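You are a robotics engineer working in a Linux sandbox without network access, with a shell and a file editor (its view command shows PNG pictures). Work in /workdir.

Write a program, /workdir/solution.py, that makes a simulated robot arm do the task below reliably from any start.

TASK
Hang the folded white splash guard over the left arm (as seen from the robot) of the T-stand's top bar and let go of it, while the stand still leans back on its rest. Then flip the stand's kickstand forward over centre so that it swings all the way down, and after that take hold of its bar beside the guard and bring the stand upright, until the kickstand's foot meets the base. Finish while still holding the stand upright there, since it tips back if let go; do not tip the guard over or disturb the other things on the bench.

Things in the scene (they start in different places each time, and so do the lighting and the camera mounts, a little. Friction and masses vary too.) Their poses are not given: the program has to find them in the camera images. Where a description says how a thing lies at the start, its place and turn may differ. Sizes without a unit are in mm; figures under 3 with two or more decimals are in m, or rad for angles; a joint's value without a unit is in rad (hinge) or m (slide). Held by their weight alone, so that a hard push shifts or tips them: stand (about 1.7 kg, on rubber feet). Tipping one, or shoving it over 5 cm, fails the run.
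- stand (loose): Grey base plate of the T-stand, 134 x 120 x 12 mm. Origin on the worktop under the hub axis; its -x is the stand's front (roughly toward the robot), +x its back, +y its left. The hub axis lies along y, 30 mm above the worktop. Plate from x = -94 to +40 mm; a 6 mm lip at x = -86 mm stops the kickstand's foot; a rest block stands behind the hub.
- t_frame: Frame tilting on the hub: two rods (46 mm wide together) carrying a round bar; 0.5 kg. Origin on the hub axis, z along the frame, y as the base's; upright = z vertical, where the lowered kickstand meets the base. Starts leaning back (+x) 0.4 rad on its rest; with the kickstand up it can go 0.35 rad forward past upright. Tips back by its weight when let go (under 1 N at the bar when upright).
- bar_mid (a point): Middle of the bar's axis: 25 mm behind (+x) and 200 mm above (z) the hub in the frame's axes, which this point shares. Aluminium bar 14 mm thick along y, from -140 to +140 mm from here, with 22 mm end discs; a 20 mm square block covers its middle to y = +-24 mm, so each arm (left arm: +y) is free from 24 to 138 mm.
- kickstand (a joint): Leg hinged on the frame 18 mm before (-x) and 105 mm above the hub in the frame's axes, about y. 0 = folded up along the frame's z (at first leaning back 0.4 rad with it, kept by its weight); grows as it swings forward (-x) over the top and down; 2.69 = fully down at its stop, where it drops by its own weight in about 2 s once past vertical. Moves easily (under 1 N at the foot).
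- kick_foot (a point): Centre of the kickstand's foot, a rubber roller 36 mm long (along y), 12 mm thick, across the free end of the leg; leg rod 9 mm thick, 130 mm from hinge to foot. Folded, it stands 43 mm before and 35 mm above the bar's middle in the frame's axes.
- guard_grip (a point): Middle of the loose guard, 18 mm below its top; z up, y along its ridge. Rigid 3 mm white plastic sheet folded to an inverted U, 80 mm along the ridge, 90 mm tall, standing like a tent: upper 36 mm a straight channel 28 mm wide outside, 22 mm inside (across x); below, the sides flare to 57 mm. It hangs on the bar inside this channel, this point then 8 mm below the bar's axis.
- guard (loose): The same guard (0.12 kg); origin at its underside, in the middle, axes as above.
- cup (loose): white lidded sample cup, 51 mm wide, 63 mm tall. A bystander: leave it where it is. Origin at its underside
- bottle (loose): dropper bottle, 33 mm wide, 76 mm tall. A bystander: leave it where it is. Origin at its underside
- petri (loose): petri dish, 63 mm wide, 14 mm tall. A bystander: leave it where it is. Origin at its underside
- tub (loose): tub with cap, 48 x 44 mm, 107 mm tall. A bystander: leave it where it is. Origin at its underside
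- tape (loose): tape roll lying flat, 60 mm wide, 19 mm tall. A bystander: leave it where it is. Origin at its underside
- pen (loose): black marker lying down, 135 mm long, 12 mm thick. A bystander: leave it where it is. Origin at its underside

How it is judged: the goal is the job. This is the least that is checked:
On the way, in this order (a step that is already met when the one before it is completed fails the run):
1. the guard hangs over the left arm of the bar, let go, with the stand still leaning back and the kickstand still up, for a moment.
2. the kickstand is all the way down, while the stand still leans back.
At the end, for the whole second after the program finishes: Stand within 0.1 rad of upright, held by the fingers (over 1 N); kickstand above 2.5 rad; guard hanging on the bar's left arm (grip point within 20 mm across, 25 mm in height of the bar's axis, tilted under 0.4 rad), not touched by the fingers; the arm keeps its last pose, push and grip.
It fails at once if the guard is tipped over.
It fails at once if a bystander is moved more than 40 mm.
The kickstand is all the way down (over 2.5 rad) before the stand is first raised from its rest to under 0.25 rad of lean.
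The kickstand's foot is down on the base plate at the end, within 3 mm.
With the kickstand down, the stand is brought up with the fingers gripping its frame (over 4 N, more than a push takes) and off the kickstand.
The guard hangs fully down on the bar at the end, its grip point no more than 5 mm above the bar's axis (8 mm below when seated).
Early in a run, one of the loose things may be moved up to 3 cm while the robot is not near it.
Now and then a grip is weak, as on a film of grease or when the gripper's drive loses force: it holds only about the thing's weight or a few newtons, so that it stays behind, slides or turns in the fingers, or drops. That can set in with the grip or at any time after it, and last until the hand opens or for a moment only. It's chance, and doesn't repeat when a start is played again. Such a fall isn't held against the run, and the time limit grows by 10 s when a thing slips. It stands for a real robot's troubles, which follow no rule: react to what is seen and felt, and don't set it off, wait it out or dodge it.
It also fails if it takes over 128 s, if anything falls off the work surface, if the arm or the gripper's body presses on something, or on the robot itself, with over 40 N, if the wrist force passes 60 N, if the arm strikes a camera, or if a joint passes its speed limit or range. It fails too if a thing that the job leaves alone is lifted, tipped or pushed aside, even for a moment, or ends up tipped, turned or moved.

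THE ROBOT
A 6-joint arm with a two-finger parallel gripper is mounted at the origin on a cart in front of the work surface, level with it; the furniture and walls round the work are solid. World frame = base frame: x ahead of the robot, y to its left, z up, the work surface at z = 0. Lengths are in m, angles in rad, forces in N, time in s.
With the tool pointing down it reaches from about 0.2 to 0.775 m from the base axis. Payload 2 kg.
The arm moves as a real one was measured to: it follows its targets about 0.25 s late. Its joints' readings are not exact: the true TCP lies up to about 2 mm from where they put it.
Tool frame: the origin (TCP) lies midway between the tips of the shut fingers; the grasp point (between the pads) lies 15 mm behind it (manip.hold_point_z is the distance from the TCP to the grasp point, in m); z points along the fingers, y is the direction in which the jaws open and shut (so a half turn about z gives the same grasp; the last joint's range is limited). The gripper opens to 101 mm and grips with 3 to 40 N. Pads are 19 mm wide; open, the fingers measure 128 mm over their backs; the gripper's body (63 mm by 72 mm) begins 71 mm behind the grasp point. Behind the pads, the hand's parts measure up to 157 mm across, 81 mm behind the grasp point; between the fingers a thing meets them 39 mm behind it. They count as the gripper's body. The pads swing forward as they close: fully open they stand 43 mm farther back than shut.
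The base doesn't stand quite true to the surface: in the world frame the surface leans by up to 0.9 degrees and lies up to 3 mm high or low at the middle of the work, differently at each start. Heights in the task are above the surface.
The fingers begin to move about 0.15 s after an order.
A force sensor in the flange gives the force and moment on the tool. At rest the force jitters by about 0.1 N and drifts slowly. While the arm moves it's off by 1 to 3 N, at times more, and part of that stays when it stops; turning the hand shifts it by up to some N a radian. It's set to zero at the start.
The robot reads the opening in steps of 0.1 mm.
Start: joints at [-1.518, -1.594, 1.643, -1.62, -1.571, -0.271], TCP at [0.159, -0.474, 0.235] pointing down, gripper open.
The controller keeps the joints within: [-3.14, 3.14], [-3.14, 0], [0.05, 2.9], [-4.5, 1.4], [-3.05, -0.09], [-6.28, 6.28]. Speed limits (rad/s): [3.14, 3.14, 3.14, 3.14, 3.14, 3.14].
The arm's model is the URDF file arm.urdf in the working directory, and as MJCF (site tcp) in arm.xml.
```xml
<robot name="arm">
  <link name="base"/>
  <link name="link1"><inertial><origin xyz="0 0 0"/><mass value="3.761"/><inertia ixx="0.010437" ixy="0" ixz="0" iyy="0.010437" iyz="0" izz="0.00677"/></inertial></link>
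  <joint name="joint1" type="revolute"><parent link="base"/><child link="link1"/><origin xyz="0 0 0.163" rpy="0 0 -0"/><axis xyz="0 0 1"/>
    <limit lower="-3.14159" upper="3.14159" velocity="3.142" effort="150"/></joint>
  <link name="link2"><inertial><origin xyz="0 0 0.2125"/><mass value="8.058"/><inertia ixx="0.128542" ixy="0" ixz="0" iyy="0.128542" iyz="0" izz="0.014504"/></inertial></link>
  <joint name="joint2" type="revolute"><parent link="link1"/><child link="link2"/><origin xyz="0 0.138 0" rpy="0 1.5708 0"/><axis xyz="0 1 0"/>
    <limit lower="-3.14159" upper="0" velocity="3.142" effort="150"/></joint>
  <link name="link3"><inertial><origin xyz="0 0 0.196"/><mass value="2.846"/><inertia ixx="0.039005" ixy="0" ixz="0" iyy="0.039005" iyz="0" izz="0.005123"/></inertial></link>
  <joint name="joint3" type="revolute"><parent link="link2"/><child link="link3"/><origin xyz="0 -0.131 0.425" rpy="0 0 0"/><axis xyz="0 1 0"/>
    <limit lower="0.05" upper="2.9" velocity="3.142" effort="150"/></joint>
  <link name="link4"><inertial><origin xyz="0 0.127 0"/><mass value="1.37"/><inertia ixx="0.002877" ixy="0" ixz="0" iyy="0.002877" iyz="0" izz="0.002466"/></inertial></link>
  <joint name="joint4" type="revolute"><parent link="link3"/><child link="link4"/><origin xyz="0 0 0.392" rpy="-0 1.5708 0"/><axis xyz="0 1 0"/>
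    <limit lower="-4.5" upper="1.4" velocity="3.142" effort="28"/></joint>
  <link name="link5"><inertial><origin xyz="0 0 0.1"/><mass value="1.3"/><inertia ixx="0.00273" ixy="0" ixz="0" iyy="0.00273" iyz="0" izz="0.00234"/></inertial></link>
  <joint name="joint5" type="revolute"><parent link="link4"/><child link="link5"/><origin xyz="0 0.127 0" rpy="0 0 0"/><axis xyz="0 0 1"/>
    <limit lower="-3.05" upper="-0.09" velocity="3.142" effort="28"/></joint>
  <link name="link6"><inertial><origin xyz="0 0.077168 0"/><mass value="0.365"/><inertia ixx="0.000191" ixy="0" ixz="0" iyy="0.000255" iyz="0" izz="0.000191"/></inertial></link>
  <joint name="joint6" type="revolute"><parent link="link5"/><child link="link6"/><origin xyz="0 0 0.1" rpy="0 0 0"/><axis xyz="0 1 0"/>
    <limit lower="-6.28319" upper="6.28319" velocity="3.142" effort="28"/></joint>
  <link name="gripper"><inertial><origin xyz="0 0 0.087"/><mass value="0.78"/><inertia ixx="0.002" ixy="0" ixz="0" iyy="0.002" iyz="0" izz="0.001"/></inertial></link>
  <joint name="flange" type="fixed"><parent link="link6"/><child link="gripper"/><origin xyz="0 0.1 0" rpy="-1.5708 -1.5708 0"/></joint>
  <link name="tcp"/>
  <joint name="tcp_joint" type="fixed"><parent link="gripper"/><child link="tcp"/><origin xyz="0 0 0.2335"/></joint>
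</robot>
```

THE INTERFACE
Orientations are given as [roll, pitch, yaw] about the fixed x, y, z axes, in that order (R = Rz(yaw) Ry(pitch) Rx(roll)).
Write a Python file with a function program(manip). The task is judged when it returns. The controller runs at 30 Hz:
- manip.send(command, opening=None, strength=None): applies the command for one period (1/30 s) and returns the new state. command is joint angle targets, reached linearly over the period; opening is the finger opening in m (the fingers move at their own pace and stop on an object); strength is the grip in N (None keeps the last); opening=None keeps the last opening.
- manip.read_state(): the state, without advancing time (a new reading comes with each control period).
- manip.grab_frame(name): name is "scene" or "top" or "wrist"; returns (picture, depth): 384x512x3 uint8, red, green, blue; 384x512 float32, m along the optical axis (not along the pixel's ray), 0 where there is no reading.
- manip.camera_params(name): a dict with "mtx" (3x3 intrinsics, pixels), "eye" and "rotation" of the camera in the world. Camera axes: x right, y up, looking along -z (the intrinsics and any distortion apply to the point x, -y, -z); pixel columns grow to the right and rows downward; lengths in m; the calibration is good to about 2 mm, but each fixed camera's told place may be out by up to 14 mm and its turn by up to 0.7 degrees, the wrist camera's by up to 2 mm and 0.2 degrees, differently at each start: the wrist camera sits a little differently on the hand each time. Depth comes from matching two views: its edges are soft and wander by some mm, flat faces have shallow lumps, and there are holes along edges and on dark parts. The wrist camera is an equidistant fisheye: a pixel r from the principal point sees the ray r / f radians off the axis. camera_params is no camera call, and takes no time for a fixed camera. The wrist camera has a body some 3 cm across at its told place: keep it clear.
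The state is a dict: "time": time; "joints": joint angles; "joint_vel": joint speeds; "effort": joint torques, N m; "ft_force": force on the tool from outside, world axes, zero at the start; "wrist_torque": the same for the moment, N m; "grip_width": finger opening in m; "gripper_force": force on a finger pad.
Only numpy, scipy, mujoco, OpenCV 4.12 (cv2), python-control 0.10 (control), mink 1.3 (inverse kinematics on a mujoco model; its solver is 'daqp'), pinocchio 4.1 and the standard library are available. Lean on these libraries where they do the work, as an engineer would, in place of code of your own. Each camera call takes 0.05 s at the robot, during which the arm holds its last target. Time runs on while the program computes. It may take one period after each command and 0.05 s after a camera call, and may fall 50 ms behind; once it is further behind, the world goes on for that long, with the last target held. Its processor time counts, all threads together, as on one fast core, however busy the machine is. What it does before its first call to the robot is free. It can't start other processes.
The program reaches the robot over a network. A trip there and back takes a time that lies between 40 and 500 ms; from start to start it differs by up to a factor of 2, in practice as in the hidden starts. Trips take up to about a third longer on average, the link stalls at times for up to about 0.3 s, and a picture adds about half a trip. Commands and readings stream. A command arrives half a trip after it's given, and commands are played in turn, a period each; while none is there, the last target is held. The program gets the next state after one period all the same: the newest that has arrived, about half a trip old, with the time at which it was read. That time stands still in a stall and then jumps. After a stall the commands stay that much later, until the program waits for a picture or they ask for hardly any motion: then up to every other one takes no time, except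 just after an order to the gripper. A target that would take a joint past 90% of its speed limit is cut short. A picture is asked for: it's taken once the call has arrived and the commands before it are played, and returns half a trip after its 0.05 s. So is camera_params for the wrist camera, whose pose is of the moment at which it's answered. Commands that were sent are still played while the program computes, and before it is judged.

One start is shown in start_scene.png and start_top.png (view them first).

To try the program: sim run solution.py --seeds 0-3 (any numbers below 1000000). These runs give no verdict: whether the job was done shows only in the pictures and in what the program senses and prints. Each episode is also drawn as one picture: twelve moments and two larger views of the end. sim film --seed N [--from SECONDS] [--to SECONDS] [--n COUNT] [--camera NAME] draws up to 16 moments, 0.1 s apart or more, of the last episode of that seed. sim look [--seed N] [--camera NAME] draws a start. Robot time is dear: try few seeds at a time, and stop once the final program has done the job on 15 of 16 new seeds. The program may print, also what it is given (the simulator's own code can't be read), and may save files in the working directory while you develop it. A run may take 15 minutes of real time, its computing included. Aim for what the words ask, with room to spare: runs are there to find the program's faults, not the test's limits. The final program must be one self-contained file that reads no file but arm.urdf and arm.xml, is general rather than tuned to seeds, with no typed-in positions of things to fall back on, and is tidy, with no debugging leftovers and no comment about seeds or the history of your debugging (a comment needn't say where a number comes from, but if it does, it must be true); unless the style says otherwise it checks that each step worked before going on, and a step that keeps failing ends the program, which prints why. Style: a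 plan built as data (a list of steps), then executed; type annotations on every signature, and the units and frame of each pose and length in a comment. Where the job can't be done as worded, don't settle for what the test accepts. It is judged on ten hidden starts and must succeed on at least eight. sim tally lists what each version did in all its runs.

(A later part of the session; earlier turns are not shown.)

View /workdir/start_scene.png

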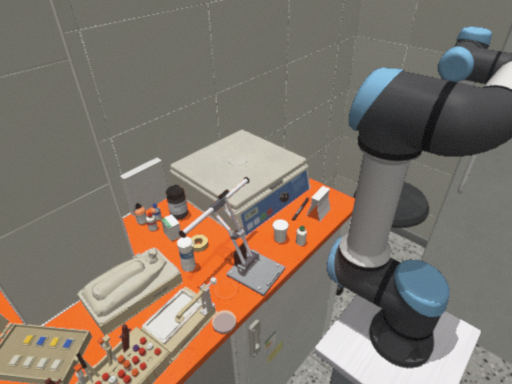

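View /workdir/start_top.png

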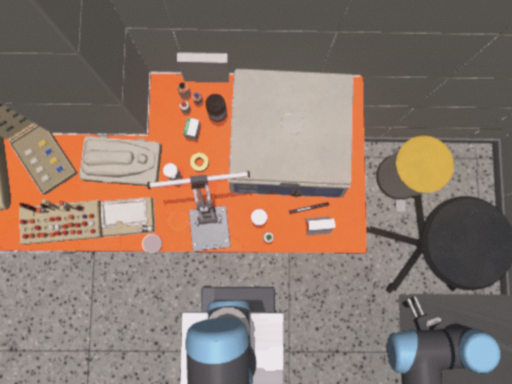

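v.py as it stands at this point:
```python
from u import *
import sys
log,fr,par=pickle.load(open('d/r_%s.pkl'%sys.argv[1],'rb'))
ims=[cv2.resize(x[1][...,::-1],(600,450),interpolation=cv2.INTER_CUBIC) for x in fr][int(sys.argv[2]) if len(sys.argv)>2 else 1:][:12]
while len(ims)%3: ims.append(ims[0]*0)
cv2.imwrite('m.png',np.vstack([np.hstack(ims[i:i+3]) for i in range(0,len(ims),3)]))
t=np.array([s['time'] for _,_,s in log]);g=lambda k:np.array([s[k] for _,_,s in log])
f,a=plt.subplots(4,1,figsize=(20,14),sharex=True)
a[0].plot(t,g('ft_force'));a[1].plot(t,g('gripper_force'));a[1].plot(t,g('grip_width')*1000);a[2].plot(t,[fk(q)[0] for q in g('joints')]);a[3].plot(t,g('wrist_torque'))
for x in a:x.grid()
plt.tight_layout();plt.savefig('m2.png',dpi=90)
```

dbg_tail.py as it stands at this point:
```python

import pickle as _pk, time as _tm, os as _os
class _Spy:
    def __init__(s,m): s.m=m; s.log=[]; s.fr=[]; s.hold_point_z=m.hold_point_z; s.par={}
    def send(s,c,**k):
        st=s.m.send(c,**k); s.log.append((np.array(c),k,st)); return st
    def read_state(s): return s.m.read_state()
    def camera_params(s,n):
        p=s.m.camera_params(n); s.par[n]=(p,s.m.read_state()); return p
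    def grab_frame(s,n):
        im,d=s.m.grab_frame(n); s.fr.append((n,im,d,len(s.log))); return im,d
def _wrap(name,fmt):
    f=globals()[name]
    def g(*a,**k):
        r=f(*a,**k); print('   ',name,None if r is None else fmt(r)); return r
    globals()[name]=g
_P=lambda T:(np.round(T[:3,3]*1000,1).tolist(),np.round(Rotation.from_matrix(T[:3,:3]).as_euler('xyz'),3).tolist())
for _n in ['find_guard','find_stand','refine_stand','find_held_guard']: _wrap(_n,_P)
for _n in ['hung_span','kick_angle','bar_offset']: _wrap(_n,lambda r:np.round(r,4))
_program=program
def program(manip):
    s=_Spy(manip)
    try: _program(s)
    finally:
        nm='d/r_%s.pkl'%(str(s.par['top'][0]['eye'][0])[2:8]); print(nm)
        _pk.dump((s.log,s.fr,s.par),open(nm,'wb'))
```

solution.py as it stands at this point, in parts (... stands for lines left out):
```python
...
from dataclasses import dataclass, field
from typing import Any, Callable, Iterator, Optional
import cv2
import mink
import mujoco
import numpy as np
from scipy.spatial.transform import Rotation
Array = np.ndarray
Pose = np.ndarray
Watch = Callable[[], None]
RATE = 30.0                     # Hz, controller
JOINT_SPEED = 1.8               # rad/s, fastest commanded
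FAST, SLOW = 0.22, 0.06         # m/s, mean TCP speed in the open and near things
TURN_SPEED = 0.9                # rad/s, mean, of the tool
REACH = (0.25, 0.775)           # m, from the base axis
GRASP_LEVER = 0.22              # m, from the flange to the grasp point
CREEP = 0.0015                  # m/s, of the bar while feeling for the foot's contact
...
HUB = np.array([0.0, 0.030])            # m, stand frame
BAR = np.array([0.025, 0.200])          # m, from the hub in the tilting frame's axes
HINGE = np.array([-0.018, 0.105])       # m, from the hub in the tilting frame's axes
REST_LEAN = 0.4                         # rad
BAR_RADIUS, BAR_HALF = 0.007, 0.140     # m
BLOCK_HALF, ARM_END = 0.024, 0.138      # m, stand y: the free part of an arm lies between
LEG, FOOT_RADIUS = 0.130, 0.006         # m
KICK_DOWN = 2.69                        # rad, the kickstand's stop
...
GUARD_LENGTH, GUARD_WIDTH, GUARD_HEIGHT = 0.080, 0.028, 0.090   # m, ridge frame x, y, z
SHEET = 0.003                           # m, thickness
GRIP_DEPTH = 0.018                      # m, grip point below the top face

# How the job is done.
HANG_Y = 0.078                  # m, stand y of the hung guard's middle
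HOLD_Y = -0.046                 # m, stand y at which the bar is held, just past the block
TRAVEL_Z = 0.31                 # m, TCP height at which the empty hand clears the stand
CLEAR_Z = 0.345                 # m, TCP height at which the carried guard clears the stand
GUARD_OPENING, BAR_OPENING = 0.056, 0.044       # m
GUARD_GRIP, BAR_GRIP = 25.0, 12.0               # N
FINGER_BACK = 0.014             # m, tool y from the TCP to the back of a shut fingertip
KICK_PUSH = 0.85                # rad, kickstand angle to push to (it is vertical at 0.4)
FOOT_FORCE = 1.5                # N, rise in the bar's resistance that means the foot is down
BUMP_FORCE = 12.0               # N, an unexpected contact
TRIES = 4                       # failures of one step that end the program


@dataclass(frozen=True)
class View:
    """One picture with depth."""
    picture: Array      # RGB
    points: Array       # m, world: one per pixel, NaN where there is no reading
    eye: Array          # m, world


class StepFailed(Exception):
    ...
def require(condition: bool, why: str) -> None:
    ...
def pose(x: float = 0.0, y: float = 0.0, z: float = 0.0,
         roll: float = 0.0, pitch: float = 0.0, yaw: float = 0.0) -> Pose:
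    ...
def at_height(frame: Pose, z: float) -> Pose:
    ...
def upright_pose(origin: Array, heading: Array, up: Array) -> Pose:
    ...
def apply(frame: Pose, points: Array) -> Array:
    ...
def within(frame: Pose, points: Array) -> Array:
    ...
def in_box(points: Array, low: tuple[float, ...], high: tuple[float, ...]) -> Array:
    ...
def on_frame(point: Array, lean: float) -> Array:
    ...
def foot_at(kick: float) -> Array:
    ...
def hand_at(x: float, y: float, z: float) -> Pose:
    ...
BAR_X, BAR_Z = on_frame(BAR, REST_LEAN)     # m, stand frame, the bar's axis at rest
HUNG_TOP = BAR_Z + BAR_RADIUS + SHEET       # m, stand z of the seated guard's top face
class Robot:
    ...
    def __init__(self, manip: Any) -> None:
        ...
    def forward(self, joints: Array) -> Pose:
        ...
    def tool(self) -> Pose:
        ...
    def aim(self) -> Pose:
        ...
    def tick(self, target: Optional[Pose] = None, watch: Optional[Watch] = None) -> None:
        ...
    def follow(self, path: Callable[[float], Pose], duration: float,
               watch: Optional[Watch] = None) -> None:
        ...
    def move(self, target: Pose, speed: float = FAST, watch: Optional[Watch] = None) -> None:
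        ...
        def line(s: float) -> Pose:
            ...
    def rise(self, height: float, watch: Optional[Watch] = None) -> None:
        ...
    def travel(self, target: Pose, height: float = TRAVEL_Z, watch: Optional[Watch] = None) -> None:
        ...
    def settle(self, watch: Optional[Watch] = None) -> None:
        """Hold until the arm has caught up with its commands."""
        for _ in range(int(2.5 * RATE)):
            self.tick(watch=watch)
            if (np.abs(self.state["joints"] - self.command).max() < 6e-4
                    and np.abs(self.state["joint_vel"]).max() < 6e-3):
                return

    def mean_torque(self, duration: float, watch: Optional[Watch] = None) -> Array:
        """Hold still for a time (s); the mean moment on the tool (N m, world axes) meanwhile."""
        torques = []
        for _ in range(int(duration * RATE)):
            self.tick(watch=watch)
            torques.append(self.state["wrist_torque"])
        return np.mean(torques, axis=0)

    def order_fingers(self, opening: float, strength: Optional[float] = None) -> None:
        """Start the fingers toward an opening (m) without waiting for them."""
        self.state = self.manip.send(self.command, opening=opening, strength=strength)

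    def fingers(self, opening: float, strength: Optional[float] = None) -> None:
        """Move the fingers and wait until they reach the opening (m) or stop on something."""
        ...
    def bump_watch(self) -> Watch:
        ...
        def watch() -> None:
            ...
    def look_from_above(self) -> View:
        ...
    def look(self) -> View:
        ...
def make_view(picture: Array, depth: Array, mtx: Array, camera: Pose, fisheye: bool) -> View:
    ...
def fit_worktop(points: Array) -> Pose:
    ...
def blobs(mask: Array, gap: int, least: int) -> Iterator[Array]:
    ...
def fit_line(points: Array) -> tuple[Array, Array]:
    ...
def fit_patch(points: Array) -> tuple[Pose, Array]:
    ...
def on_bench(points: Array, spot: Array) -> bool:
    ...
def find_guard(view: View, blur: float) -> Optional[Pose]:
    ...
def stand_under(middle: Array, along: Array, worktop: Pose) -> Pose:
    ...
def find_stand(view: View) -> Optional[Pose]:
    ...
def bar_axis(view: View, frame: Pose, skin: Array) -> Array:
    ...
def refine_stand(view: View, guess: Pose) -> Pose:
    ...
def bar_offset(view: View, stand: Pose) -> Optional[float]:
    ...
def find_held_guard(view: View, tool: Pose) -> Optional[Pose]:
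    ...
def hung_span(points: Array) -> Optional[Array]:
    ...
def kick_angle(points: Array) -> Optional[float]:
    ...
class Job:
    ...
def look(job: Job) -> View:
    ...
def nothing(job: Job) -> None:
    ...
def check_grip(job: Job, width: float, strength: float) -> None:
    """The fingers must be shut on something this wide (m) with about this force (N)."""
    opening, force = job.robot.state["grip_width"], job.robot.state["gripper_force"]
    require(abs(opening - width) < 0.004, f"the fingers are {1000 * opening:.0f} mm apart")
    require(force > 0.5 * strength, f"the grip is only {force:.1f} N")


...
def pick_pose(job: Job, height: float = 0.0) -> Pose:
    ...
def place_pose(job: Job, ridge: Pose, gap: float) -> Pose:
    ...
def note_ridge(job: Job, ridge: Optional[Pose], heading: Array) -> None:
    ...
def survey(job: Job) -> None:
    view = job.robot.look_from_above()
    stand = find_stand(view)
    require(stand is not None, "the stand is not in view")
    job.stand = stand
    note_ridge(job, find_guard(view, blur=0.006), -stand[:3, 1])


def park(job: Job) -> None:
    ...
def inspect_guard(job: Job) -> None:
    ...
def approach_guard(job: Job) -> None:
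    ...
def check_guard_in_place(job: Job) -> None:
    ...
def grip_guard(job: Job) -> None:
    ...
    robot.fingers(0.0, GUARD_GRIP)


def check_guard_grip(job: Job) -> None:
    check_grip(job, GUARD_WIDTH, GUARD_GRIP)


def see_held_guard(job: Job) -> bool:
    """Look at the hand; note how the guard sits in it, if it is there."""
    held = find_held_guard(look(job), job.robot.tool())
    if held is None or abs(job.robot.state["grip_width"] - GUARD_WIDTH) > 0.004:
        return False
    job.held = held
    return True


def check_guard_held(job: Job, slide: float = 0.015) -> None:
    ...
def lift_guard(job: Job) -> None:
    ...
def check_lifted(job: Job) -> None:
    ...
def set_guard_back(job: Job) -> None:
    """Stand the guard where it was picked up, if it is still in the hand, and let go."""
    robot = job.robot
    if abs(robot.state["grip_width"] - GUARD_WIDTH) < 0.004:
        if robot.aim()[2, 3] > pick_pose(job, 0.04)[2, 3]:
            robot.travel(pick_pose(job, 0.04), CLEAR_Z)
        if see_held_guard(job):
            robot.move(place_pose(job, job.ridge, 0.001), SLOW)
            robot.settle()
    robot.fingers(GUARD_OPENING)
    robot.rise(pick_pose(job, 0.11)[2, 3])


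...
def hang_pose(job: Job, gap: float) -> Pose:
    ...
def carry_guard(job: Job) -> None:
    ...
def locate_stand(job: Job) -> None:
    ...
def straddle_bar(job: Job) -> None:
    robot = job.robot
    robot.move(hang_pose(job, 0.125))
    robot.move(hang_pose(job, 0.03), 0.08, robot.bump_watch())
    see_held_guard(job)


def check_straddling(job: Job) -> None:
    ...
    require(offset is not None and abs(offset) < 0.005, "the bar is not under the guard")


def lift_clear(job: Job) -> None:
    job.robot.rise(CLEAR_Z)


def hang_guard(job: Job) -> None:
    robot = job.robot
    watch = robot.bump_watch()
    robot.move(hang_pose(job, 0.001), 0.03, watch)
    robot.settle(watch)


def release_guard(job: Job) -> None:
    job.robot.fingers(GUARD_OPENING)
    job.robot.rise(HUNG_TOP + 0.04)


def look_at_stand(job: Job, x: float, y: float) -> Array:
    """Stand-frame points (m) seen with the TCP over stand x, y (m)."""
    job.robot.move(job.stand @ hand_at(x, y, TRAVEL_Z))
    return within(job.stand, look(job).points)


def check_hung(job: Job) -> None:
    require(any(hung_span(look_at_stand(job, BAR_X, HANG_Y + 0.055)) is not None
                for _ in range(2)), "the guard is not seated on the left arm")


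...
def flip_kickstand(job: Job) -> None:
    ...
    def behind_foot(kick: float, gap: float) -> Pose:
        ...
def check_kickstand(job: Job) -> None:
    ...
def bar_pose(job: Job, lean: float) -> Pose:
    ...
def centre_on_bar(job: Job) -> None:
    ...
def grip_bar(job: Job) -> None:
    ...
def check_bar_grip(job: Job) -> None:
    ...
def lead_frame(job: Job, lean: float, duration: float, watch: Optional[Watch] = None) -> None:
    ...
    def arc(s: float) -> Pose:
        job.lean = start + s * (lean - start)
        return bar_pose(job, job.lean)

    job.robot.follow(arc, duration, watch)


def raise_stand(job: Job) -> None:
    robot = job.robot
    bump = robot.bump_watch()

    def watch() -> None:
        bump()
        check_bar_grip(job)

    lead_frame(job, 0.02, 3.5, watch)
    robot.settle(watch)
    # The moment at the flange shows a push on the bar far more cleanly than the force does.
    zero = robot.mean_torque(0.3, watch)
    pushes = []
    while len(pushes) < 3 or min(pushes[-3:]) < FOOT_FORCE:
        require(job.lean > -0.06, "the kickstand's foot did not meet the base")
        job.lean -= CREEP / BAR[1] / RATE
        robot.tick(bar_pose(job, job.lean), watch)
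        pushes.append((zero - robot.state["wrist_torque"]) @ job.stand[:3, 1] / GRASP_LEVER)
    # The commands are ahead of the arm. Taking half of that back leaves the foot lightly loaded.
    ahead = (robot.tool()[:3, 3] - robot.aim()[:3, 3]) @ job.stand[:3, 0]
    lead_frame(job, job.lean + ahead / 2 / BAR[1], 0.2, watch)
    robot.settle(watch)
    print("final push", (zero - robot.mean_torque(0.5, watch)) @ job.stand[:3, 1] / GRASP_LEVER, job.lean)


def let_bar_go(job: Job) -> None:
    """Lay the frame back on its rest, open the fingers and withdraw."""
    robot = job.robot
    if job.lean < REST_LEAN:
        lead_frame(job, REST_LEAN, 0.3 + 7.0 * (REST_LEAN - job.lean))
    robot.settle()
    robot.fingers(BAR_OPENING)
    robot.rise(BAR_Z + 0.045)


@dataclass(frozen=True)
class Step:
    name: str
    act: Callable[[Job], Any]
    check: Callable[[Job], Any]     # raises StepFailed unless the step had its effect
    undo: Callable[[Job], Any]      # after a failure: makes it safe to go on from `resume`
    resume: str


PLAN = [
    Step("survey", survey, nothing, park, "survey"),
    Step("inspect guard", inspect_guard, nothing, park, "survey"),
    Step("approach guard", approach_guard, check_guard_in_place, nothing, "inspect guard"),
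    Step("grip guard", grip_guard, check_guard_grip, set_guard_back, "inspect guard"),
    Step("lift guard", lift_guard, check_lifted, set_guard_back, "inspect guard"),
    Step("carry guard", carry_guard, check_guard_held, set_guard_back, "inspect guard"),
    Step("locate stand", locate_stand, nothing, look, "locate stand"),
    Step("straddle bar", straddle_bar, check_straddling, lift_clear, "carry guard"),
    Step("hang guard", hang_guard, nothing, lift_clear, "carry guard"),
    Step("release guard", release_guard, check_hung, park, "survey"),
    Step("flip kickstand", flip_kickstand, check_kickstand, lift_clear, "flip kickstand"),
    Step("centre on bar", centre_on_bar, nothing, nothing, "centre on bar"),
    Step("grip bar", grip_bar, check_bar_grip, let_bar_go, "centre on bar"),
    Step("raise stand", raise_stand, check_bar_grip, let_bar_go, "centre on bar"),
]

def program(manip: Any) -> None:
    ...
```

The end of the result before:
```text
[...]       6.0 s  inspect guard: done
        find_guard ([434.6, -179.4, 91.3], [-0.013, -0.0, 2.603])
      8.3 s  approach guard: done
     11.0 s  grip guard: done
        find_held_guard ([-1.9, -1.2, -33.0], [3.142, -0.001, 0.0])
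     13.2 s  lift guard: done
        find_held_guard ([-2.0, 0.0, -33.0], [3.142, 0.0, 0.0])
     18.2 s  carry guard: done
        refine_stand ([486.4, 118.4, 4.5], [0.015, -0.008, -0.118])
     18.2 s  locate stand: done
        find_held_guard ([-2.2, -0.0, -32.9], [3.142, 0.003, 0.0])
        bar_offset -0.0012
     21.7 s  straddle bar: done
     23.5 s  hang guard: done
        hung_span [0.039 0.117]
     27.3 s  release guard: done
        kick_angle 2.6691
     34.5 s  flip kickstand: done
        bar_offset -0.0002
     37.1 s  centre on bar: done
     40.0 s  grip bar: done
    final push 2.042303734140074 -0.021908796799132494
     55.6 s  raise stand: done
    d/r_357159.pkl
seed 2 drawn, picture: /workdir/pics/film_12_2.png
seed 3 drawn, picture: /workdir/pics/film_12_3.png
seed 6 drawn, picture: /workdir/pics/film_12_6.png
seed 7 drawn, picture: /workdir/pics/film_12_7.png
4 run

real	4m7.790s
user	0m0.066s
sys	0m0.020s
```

```bash
cd /workdir; python v.py 357159; sim film --seed 7 --from 21 --to 57 --n 16 --camera scene
```

View /workdir/m.png

View /workdir/m2.png

View /workdir/pics/film_12_7.png

```text
picture: /workdir/pics/part_2_7.png
```

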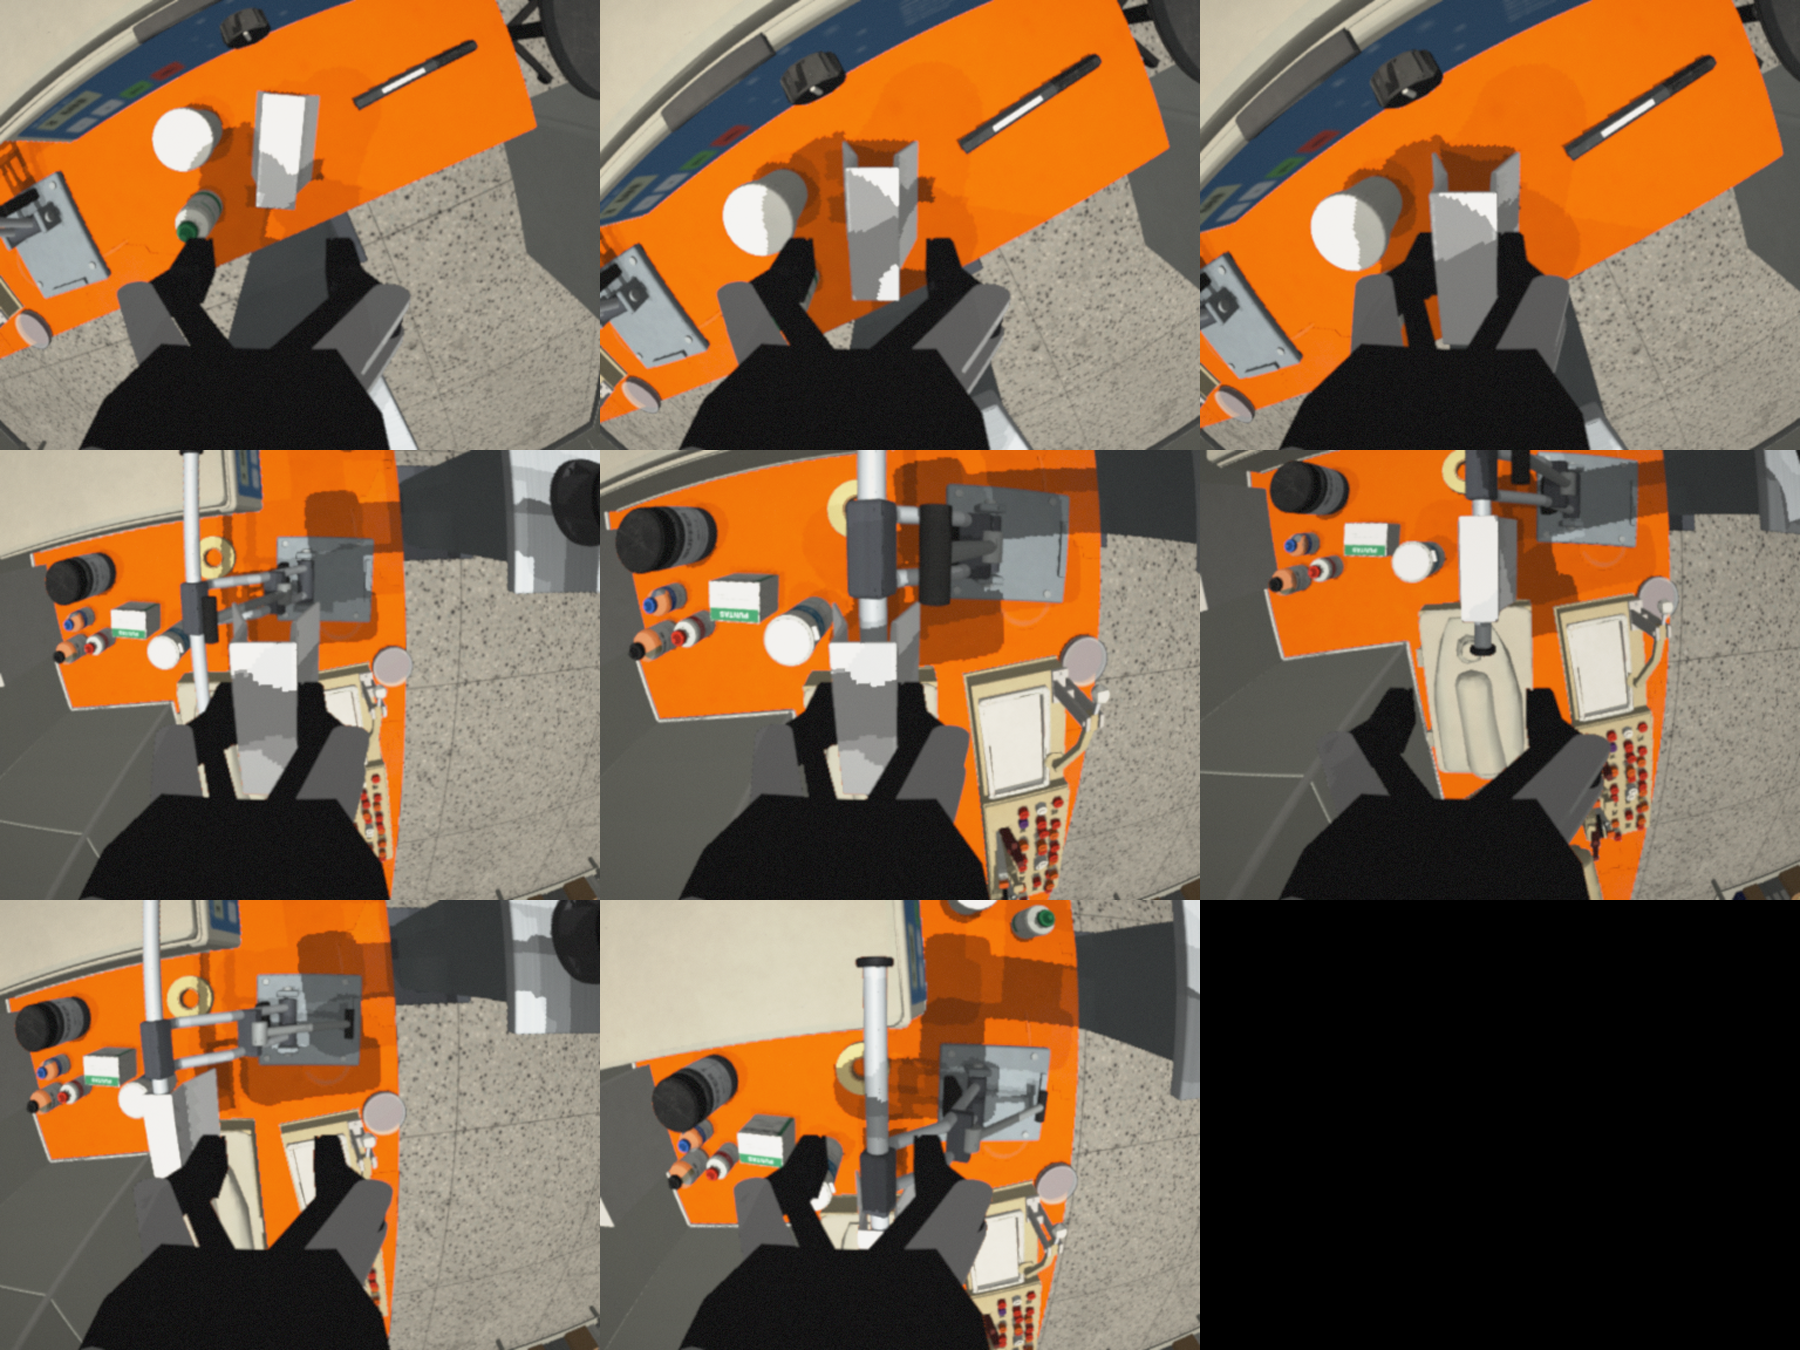

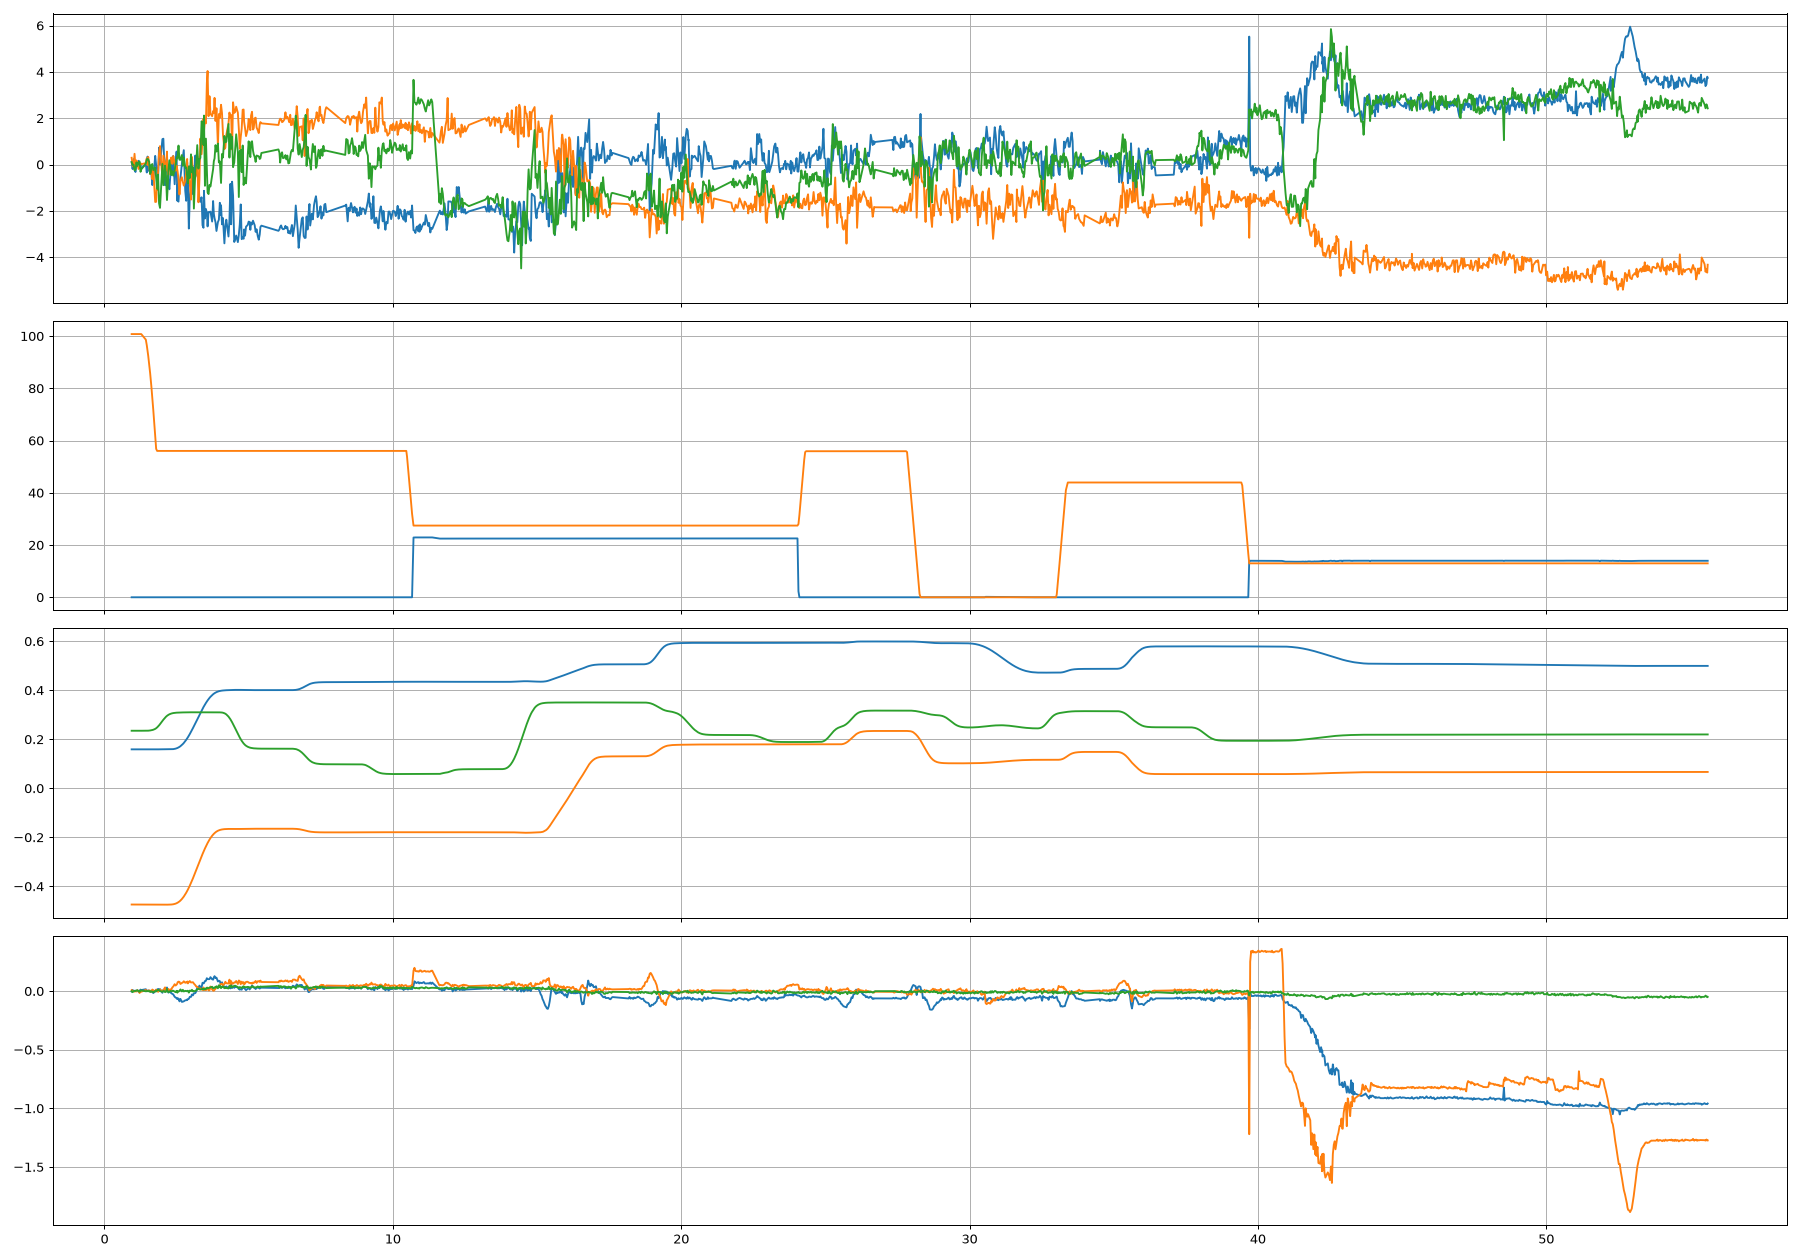

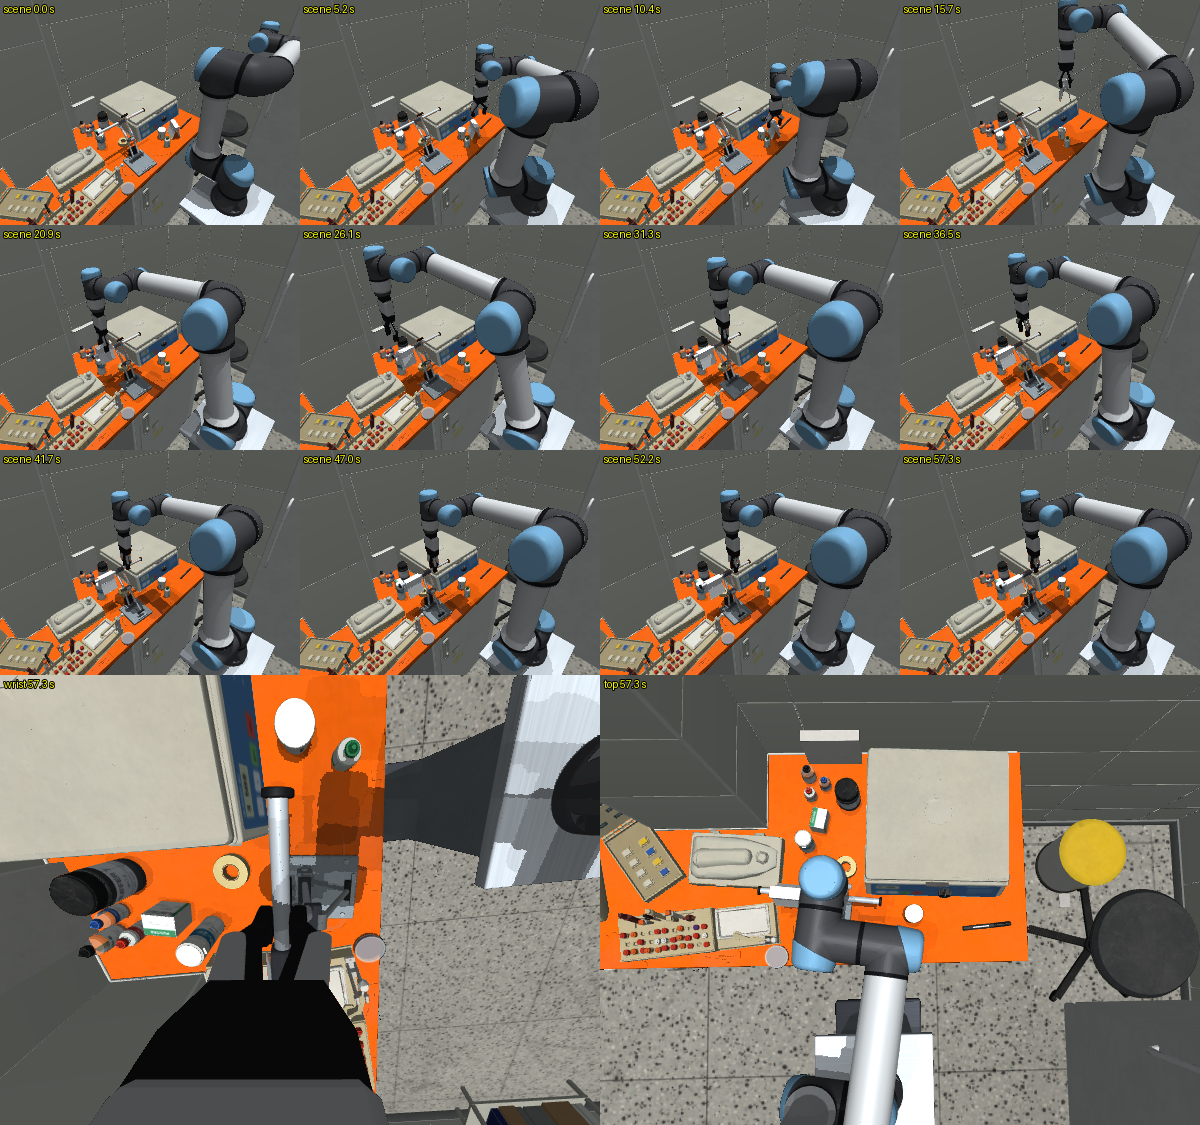

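```bash
cd /workdir; python - <<'E'
s=open('solution.py').read()
def rep(a,b,new):
    global s
    i=s.index(a); j=s.index(b,i); s=s[:i]+new+s[j:]
def sub(a,b):
    global s
    assert s.count(a)==1,(a,s.count(a)); s=s.replace(a,b)
rep('    def mean_torque(','    def order_fingers','''    def hold(self, duration: float, watch: Optional[Watch] = None) -> None:
        """Keep still for a time (s)."""
        for _ in range(int(duration * RATE)):
            self.tick(watch=watch)

''')
rep('def raise_stand(','@dataclass(frozen=True)\nclass Step','''def bar_watch(job: Job) -> Watch:
    """A watch for a failing grip on the bar and for unexpected contact."""
    bump = job.robot.bump_watch()

    def watch() -> None:
        check_bar_grip(job)
        bump()

    return watch


def raise_stand(job: Job) -> None:
    watch = bar_watch(job)
    lead_frame(job, NEAR_UPRIGHT, 3.5, watch)
    job.robot.hold(0.9, watch)


def land_foot(job: Job) -> None:
    """Creep on until the kickstand's foot resists. The moment at the flange shows the push
    on the bar far more cleanly than the force does."""
    robot, watch = job.robot, bar_watch(job)
    pushes: list[float] = []                    # N, on the bar toward the stand's front
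    while len(pushes) < 10 or min(pushes[-3:]) < np.median(pushes) + FOOT_FORCE:
        require(job.lean > -0.06, "the kickstand's foot did not meet the base")
        job.lean -= CREEP / BAR[1] / RATE
        robot.tick(bar_pose(job, job.lean), watch)
        pushes.append(-robot.state["wrist_torque"] @ job.stand[:3, 1] / GRASP_LEVER)
    # The commands are ahead of the arm. Taking half of that back leaves the foot lightly loaded.
    ahead = (robot.tool()[:3, 3] - robot.aim()[:3, 3]) @ job.stand[:3, 0]
    lead_frame(job, job.lean + ahead / 2 / BAR[1], 0.2, watch)
    robot.hold(1.0, watch)


def let_bar_go(job: Job) -> None:
    """Lay the frame back on its rest, if it is still between the fingers, and withdraw."""
    robot = job.robot
    if job.lean < REST_LEAN and robot.state["grip_width"] > BAR_RADIUS:
        lead_frame(job, REST_LEAN, 0.3 + 7.0 * (REST_LEAN - job.lean))
    robot.hold(0.5)
    robot.fingers(BAR_OPENING)
    robot.rise(on_frame(BAR, job.lean)[1] + 0.04)


''')
sub('''    Step("raise stand", raise_stand, check_bar_grip, let_bar_go, "centre on bar"),
''','''    Step("raise stand", raise_stand, check_bar_grip, let_bar_go, "centre on bar"),
    Step("land foot", land_foot, check_bar_grip, let_bar_go, "centre on bar"),
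''')
sub('nothing, lift_clear, "carry guard")','nothing, back_off, "release guard")')
rep('def hang_guard(','def release_guard','''def hang_guard(job: Job) -> None:
    robot = job.robot
    bump = robot.bump_watch()

    def watch() -> None:
        require(holds_guard(job), "the guard has left the fingers")
        bump()

    watch()
    robot.move(hang_pose(job, 0.001), 0.03, watch)
    robot.settle(watch)


def back_off(job: Job) -> None:
    job.robot.move(pose(z=0.01) @ job.robot.tool())


''')
sub("hang_pose(job, 0.03), 0.08, robot.bump_watch())","hang_pose(job, 0.037), 0.08, robot.bump_watch())")
sub("    robot.move(hang_pose(job, 0.125))\n","    robot.move(hang_pose(job, 0.125))\n    # Low enough to guide the guard, high enough for shut fingers to clear it if it has dropped.\n")
sub('''def see_held_guard(''','''def holds_guard(job: Job) -> bool:
    return abs(job.robot.state["grip_width"] - GUARD_WIDTH) < WIDTH_TOLERANCE


def see_held_guard(''')
sub('held is None or abs(job.robot.state["grip_width"] - GUARD_WIDTH) > 0.004','held is None or not holds_guard(job)')
sub('if abs(robot.state["grip_width"] - GUARD_WIDTH) < 0.004:','if holds_guard(job):')
sub('abs(opening - width) < 0.004','abs(opening - width) < WIDTH_TOLERANCE')
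sub('''    note_ridge(job, find_guard(view, blur=0.006), -stand[:3, 1])
''','''    # The camera goes over the guard's +x end: keep it on the side away from the stand's bar.
    note_ridge(job, find_guard(view, blur=0.006), -stand[:3, 1] - 0.7 * stand[:3, 0])
''')
sub("0.056, 0.044","0.050, 0.044")
sub("BUMP_FORCE = 12.0","BUMP_FORCE = 14.0")
sub("FOOT_FORCE = ","WIDTH_TOLERANCE = 0.004         # m, of the opening on a held thing\nNEAR_UPRIGHT = 0.02             # rad, lean from which the foot's contact is felt for\nFOOT_FORCE = ")
open('solution.py','w').write(s)
d=open('dbg_tail.py').read()
d=d.replace("    try: _program(s)\n","    try:\n        _program(s)\n        for i in range(30): s.send(s.log[-1][0])\n        s.camera_params('scene'); s.grab_frame('scene'); s.grab_frame('wrist')\n")
d=d.replace("        st=s.m.send(c,**k);","        k=_inject(s,k); st=dict(s.m.send(c,**k)); _spoof(s,st);")
d+='''
_cur={'step':None,'n':0,'t0':0,'weak':False,'done':set()}
FAULTS={}
def _mk(st):
    def act(job):
        _cur['step']=st.name;_cur['n']=0; st.act(job)
    return Step(st.name,act,st.check,st.undo,st.resume)
PLAN=[_mk(x) for x in PLAN]
def _inject(s,k):
    _cur['n']+=1
    if k.get('opening'): _cur['weak']=False
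    f=FAULTS.get(_cur['step'])
    if f and _cur['step'] not in _cur['done']:
        if f[0]=='weak' and _cur['n']==f[1]: _cur['weak']=True;_cur['done'].add(_cur['step']);print('    INJECT',f); return dict(strength=3.0,opening=0.0)
        if f[0]=='drop' and _cur['n']==f[1]: print('    INJECT',f); return dict(opening=0.031)
        if f[0]=='drop' and _cur['n']==f[1]+8: _cur['done'].add(_cur['step']); return dict(opening=0.0)
    return k
def _spoof(s,st):
    if _cur['weak']: st['gripper_force']=min(st['gripper_force'],3.0)
'''
open('dbg_tail.py','w').write(d)
E
cat solution.py dbg_tail.py > dbgA.py; echo "FAULTS={'carry guard':('weak',70),'raise stand':('weak',60)}" >> dbgA.py
cat solution.py dbg_tail.py > dbgB.py; echo "FAULTS={'lift guard':('drop',8),'straddle bar':('drop',45),'land foot':('weak',40)}" >> dbgB.py
sim run dbgA.py --seeds 8 > A.txt 2>&1 & sim run dbgB.py --seeds 9 > B.txt 2>&1; wait; cat A.txt B.txt
```

```text
seed 8: ran (80.49 s, 0.17 s of it while the program computed)
  peaks (forces smoothed over 0.04 s; joint_speed as a share of its limit): {'wrist_N': 7.24, 'joint_speed': 0.42}
  printed:
        find_stand ([449.1, 112.8, 3.5], [-0.001, 0.005, 0.102])
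        find_guard ([406.1, -230.2, 91.5], [-0.002, -0.005, -2.417])
      0.0 s  survey: done
        find_guard ([426.4, -219.2, 91.9], [0.002, 0.004, 0.778])
      6.2 s  inspect guard: done
        find_guard ([426.2, -219.7, 92.2], [0.003, 0.004, 0.802])
      8.3 s  approach guard: done
     10.8 s  grip guard: done
        find_held_guard ([-2.0, -1.2, -33.1], [3.142, 0.002, 0.0])
     12.7 s  lift guard: done
        INJECT ('weak', 70)
     15.0 s  carry guard: the grip is only 3.0 N
        find_held_guard ([-1.9, -0.0, -32.8], [3.142, -0.0, 0.0])
        find_guard ([425.1, -219.7, 91.9], [0.002, 0.004, 0.804])
     24.1 s  inspect guard: done
        find_guard ([425.1, -221.1, 92.2], [0.002, 0.004, 0.8])
     26.4 s  approach guard: done
     28.8 s  grip guard: done
        find_held_guard ([-1.8, -0.0, -33.2], [3.142, 0.001, 0.0])
     30.6 s  lift guard: done
        find_held_guard ([-1.6, 0.1, -33.2], [3.142, 0.0, 0.0])
     34.9 s  carry guard: done
        refine_stand ([447.2, 120.7, 0.6], [-0.0, 0.005, 0.101])
     34.9 s  locate stand: done
        find_held_guard ([-1.7, -0.0, -33.2], [3.142, 0.002, 0.0])
        bar_offset -0.0013
     38.2 s  straddle bar: done
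     40.1 s  hang guard: done
        hung_span [0.039 0.117]
     43.6 s  release guard: done
        kick_angle 2.6693
     50.8 s  flip kickstand: done
        bar_offset 0.0004
     53.1 s  centre on bar: done
     55.9 s  grip bar: done
        INJECT ('weak', 60)
     58.0 s  raise stand: the grip is only 3.0 N
        bar_offset -0.0001
     63.1 s  centre on bar: done
     65.8 s  grip bar: done
     70.2 s  raise stand: done
     77.2 s  land foot: done
    d/r_355345.pkl
seed 8 drawn, picture: /workdir/pics/film_13_8.png
1 run
seed 9: ran (77.82 s, 0.12 s of it while the program computed)
  peaks (forces smoothed over 0.04 s; joint_speed as a share of its limit): {'wrist_N': 8.07, 'joint_speed': 0.3}
  printed:
        find_stand ([492.3, 85.3, 1.5], [-0.004, 0.004, 0.068])
        find_guard ([402.2, -210.1, 87.9], [-0.005, -0.003, -1.367])
      0.0 s  survey: done
        find_guard ([376.7, -199.9, 94.5], [0.01, 0.008, 1.677])
      5.7 s  inspect guard: done
        find_guard ([376.7, -200.5, 94.2], [0.009, 0.008, 1.66])
      7.9 s  approach guard: done
     10.5 s  grip guard: done
        INJECT ('drop', 8)
        find_held_guard ([-2.3, 0.1, -14.1], [3.142, 0.0, 0.0])
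     12.4 s  lift guard: the guard slid in the fingers
        find_held_guard ([-2.6, 0.1, -14.1], [3.142, -0.0, 0.0])
        find_guard ([376.2, -202.1, 94.5], [0.01, 0.008, 1.685])
     17.3 s  inspect guard: done
        find_guard ([376.8, -202.7, 94.3], [0.01, 0.008, 1.671])
     19.6 s  approach guard: done
     22.1 s  grip guard: done
        find_held_guard ([-2.0, -0.1, -32.8], [3.142, -0.0, 0.0])
     23.8 s  lift guard: done
        find_held_guard ([-2.6, -0.1, -32.9], [3.142, -0.001, 0.0])
     28.3 s  carry guard: done
        refine_stand ([473.9, 71.3, 2.8], [-0.007, 0.009, 0.086])
     28.3 s  locate stand: done
        INJECT ('drop', 45)
        find_held_guard ([36.7, 1.3, 4.8], [3.142, -0.002, 0.0])
        bar_offset -0.0013
     31.4 s  straddle bar: done
     31.4 s  hang guard: the guard has left the fingers
        hung_span [0.042 0.117]
     35.2 s  release guard: done
        kick_angle 2.6677
     42.4 s  flip kickstand: done
        bar_offset -0.0
     44.8 s  centre on bar: done
     47.6 s  grip bar: done
     52.0 s  raise stand: done
        INJECT ('weak', 40)
     53.4 s  land foot: the grip is only 3.0 N
        bar_offset 0.0001
     60.0 s  centre on bar: done
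     62.8 s  grip bar: done
     67.3 s  raise stand: done
     74.3 s  land foot: done
    d/r_366579.pkl
seed 9 drawn, picture: /workdir/pics/film_14_9.png
1 run
```

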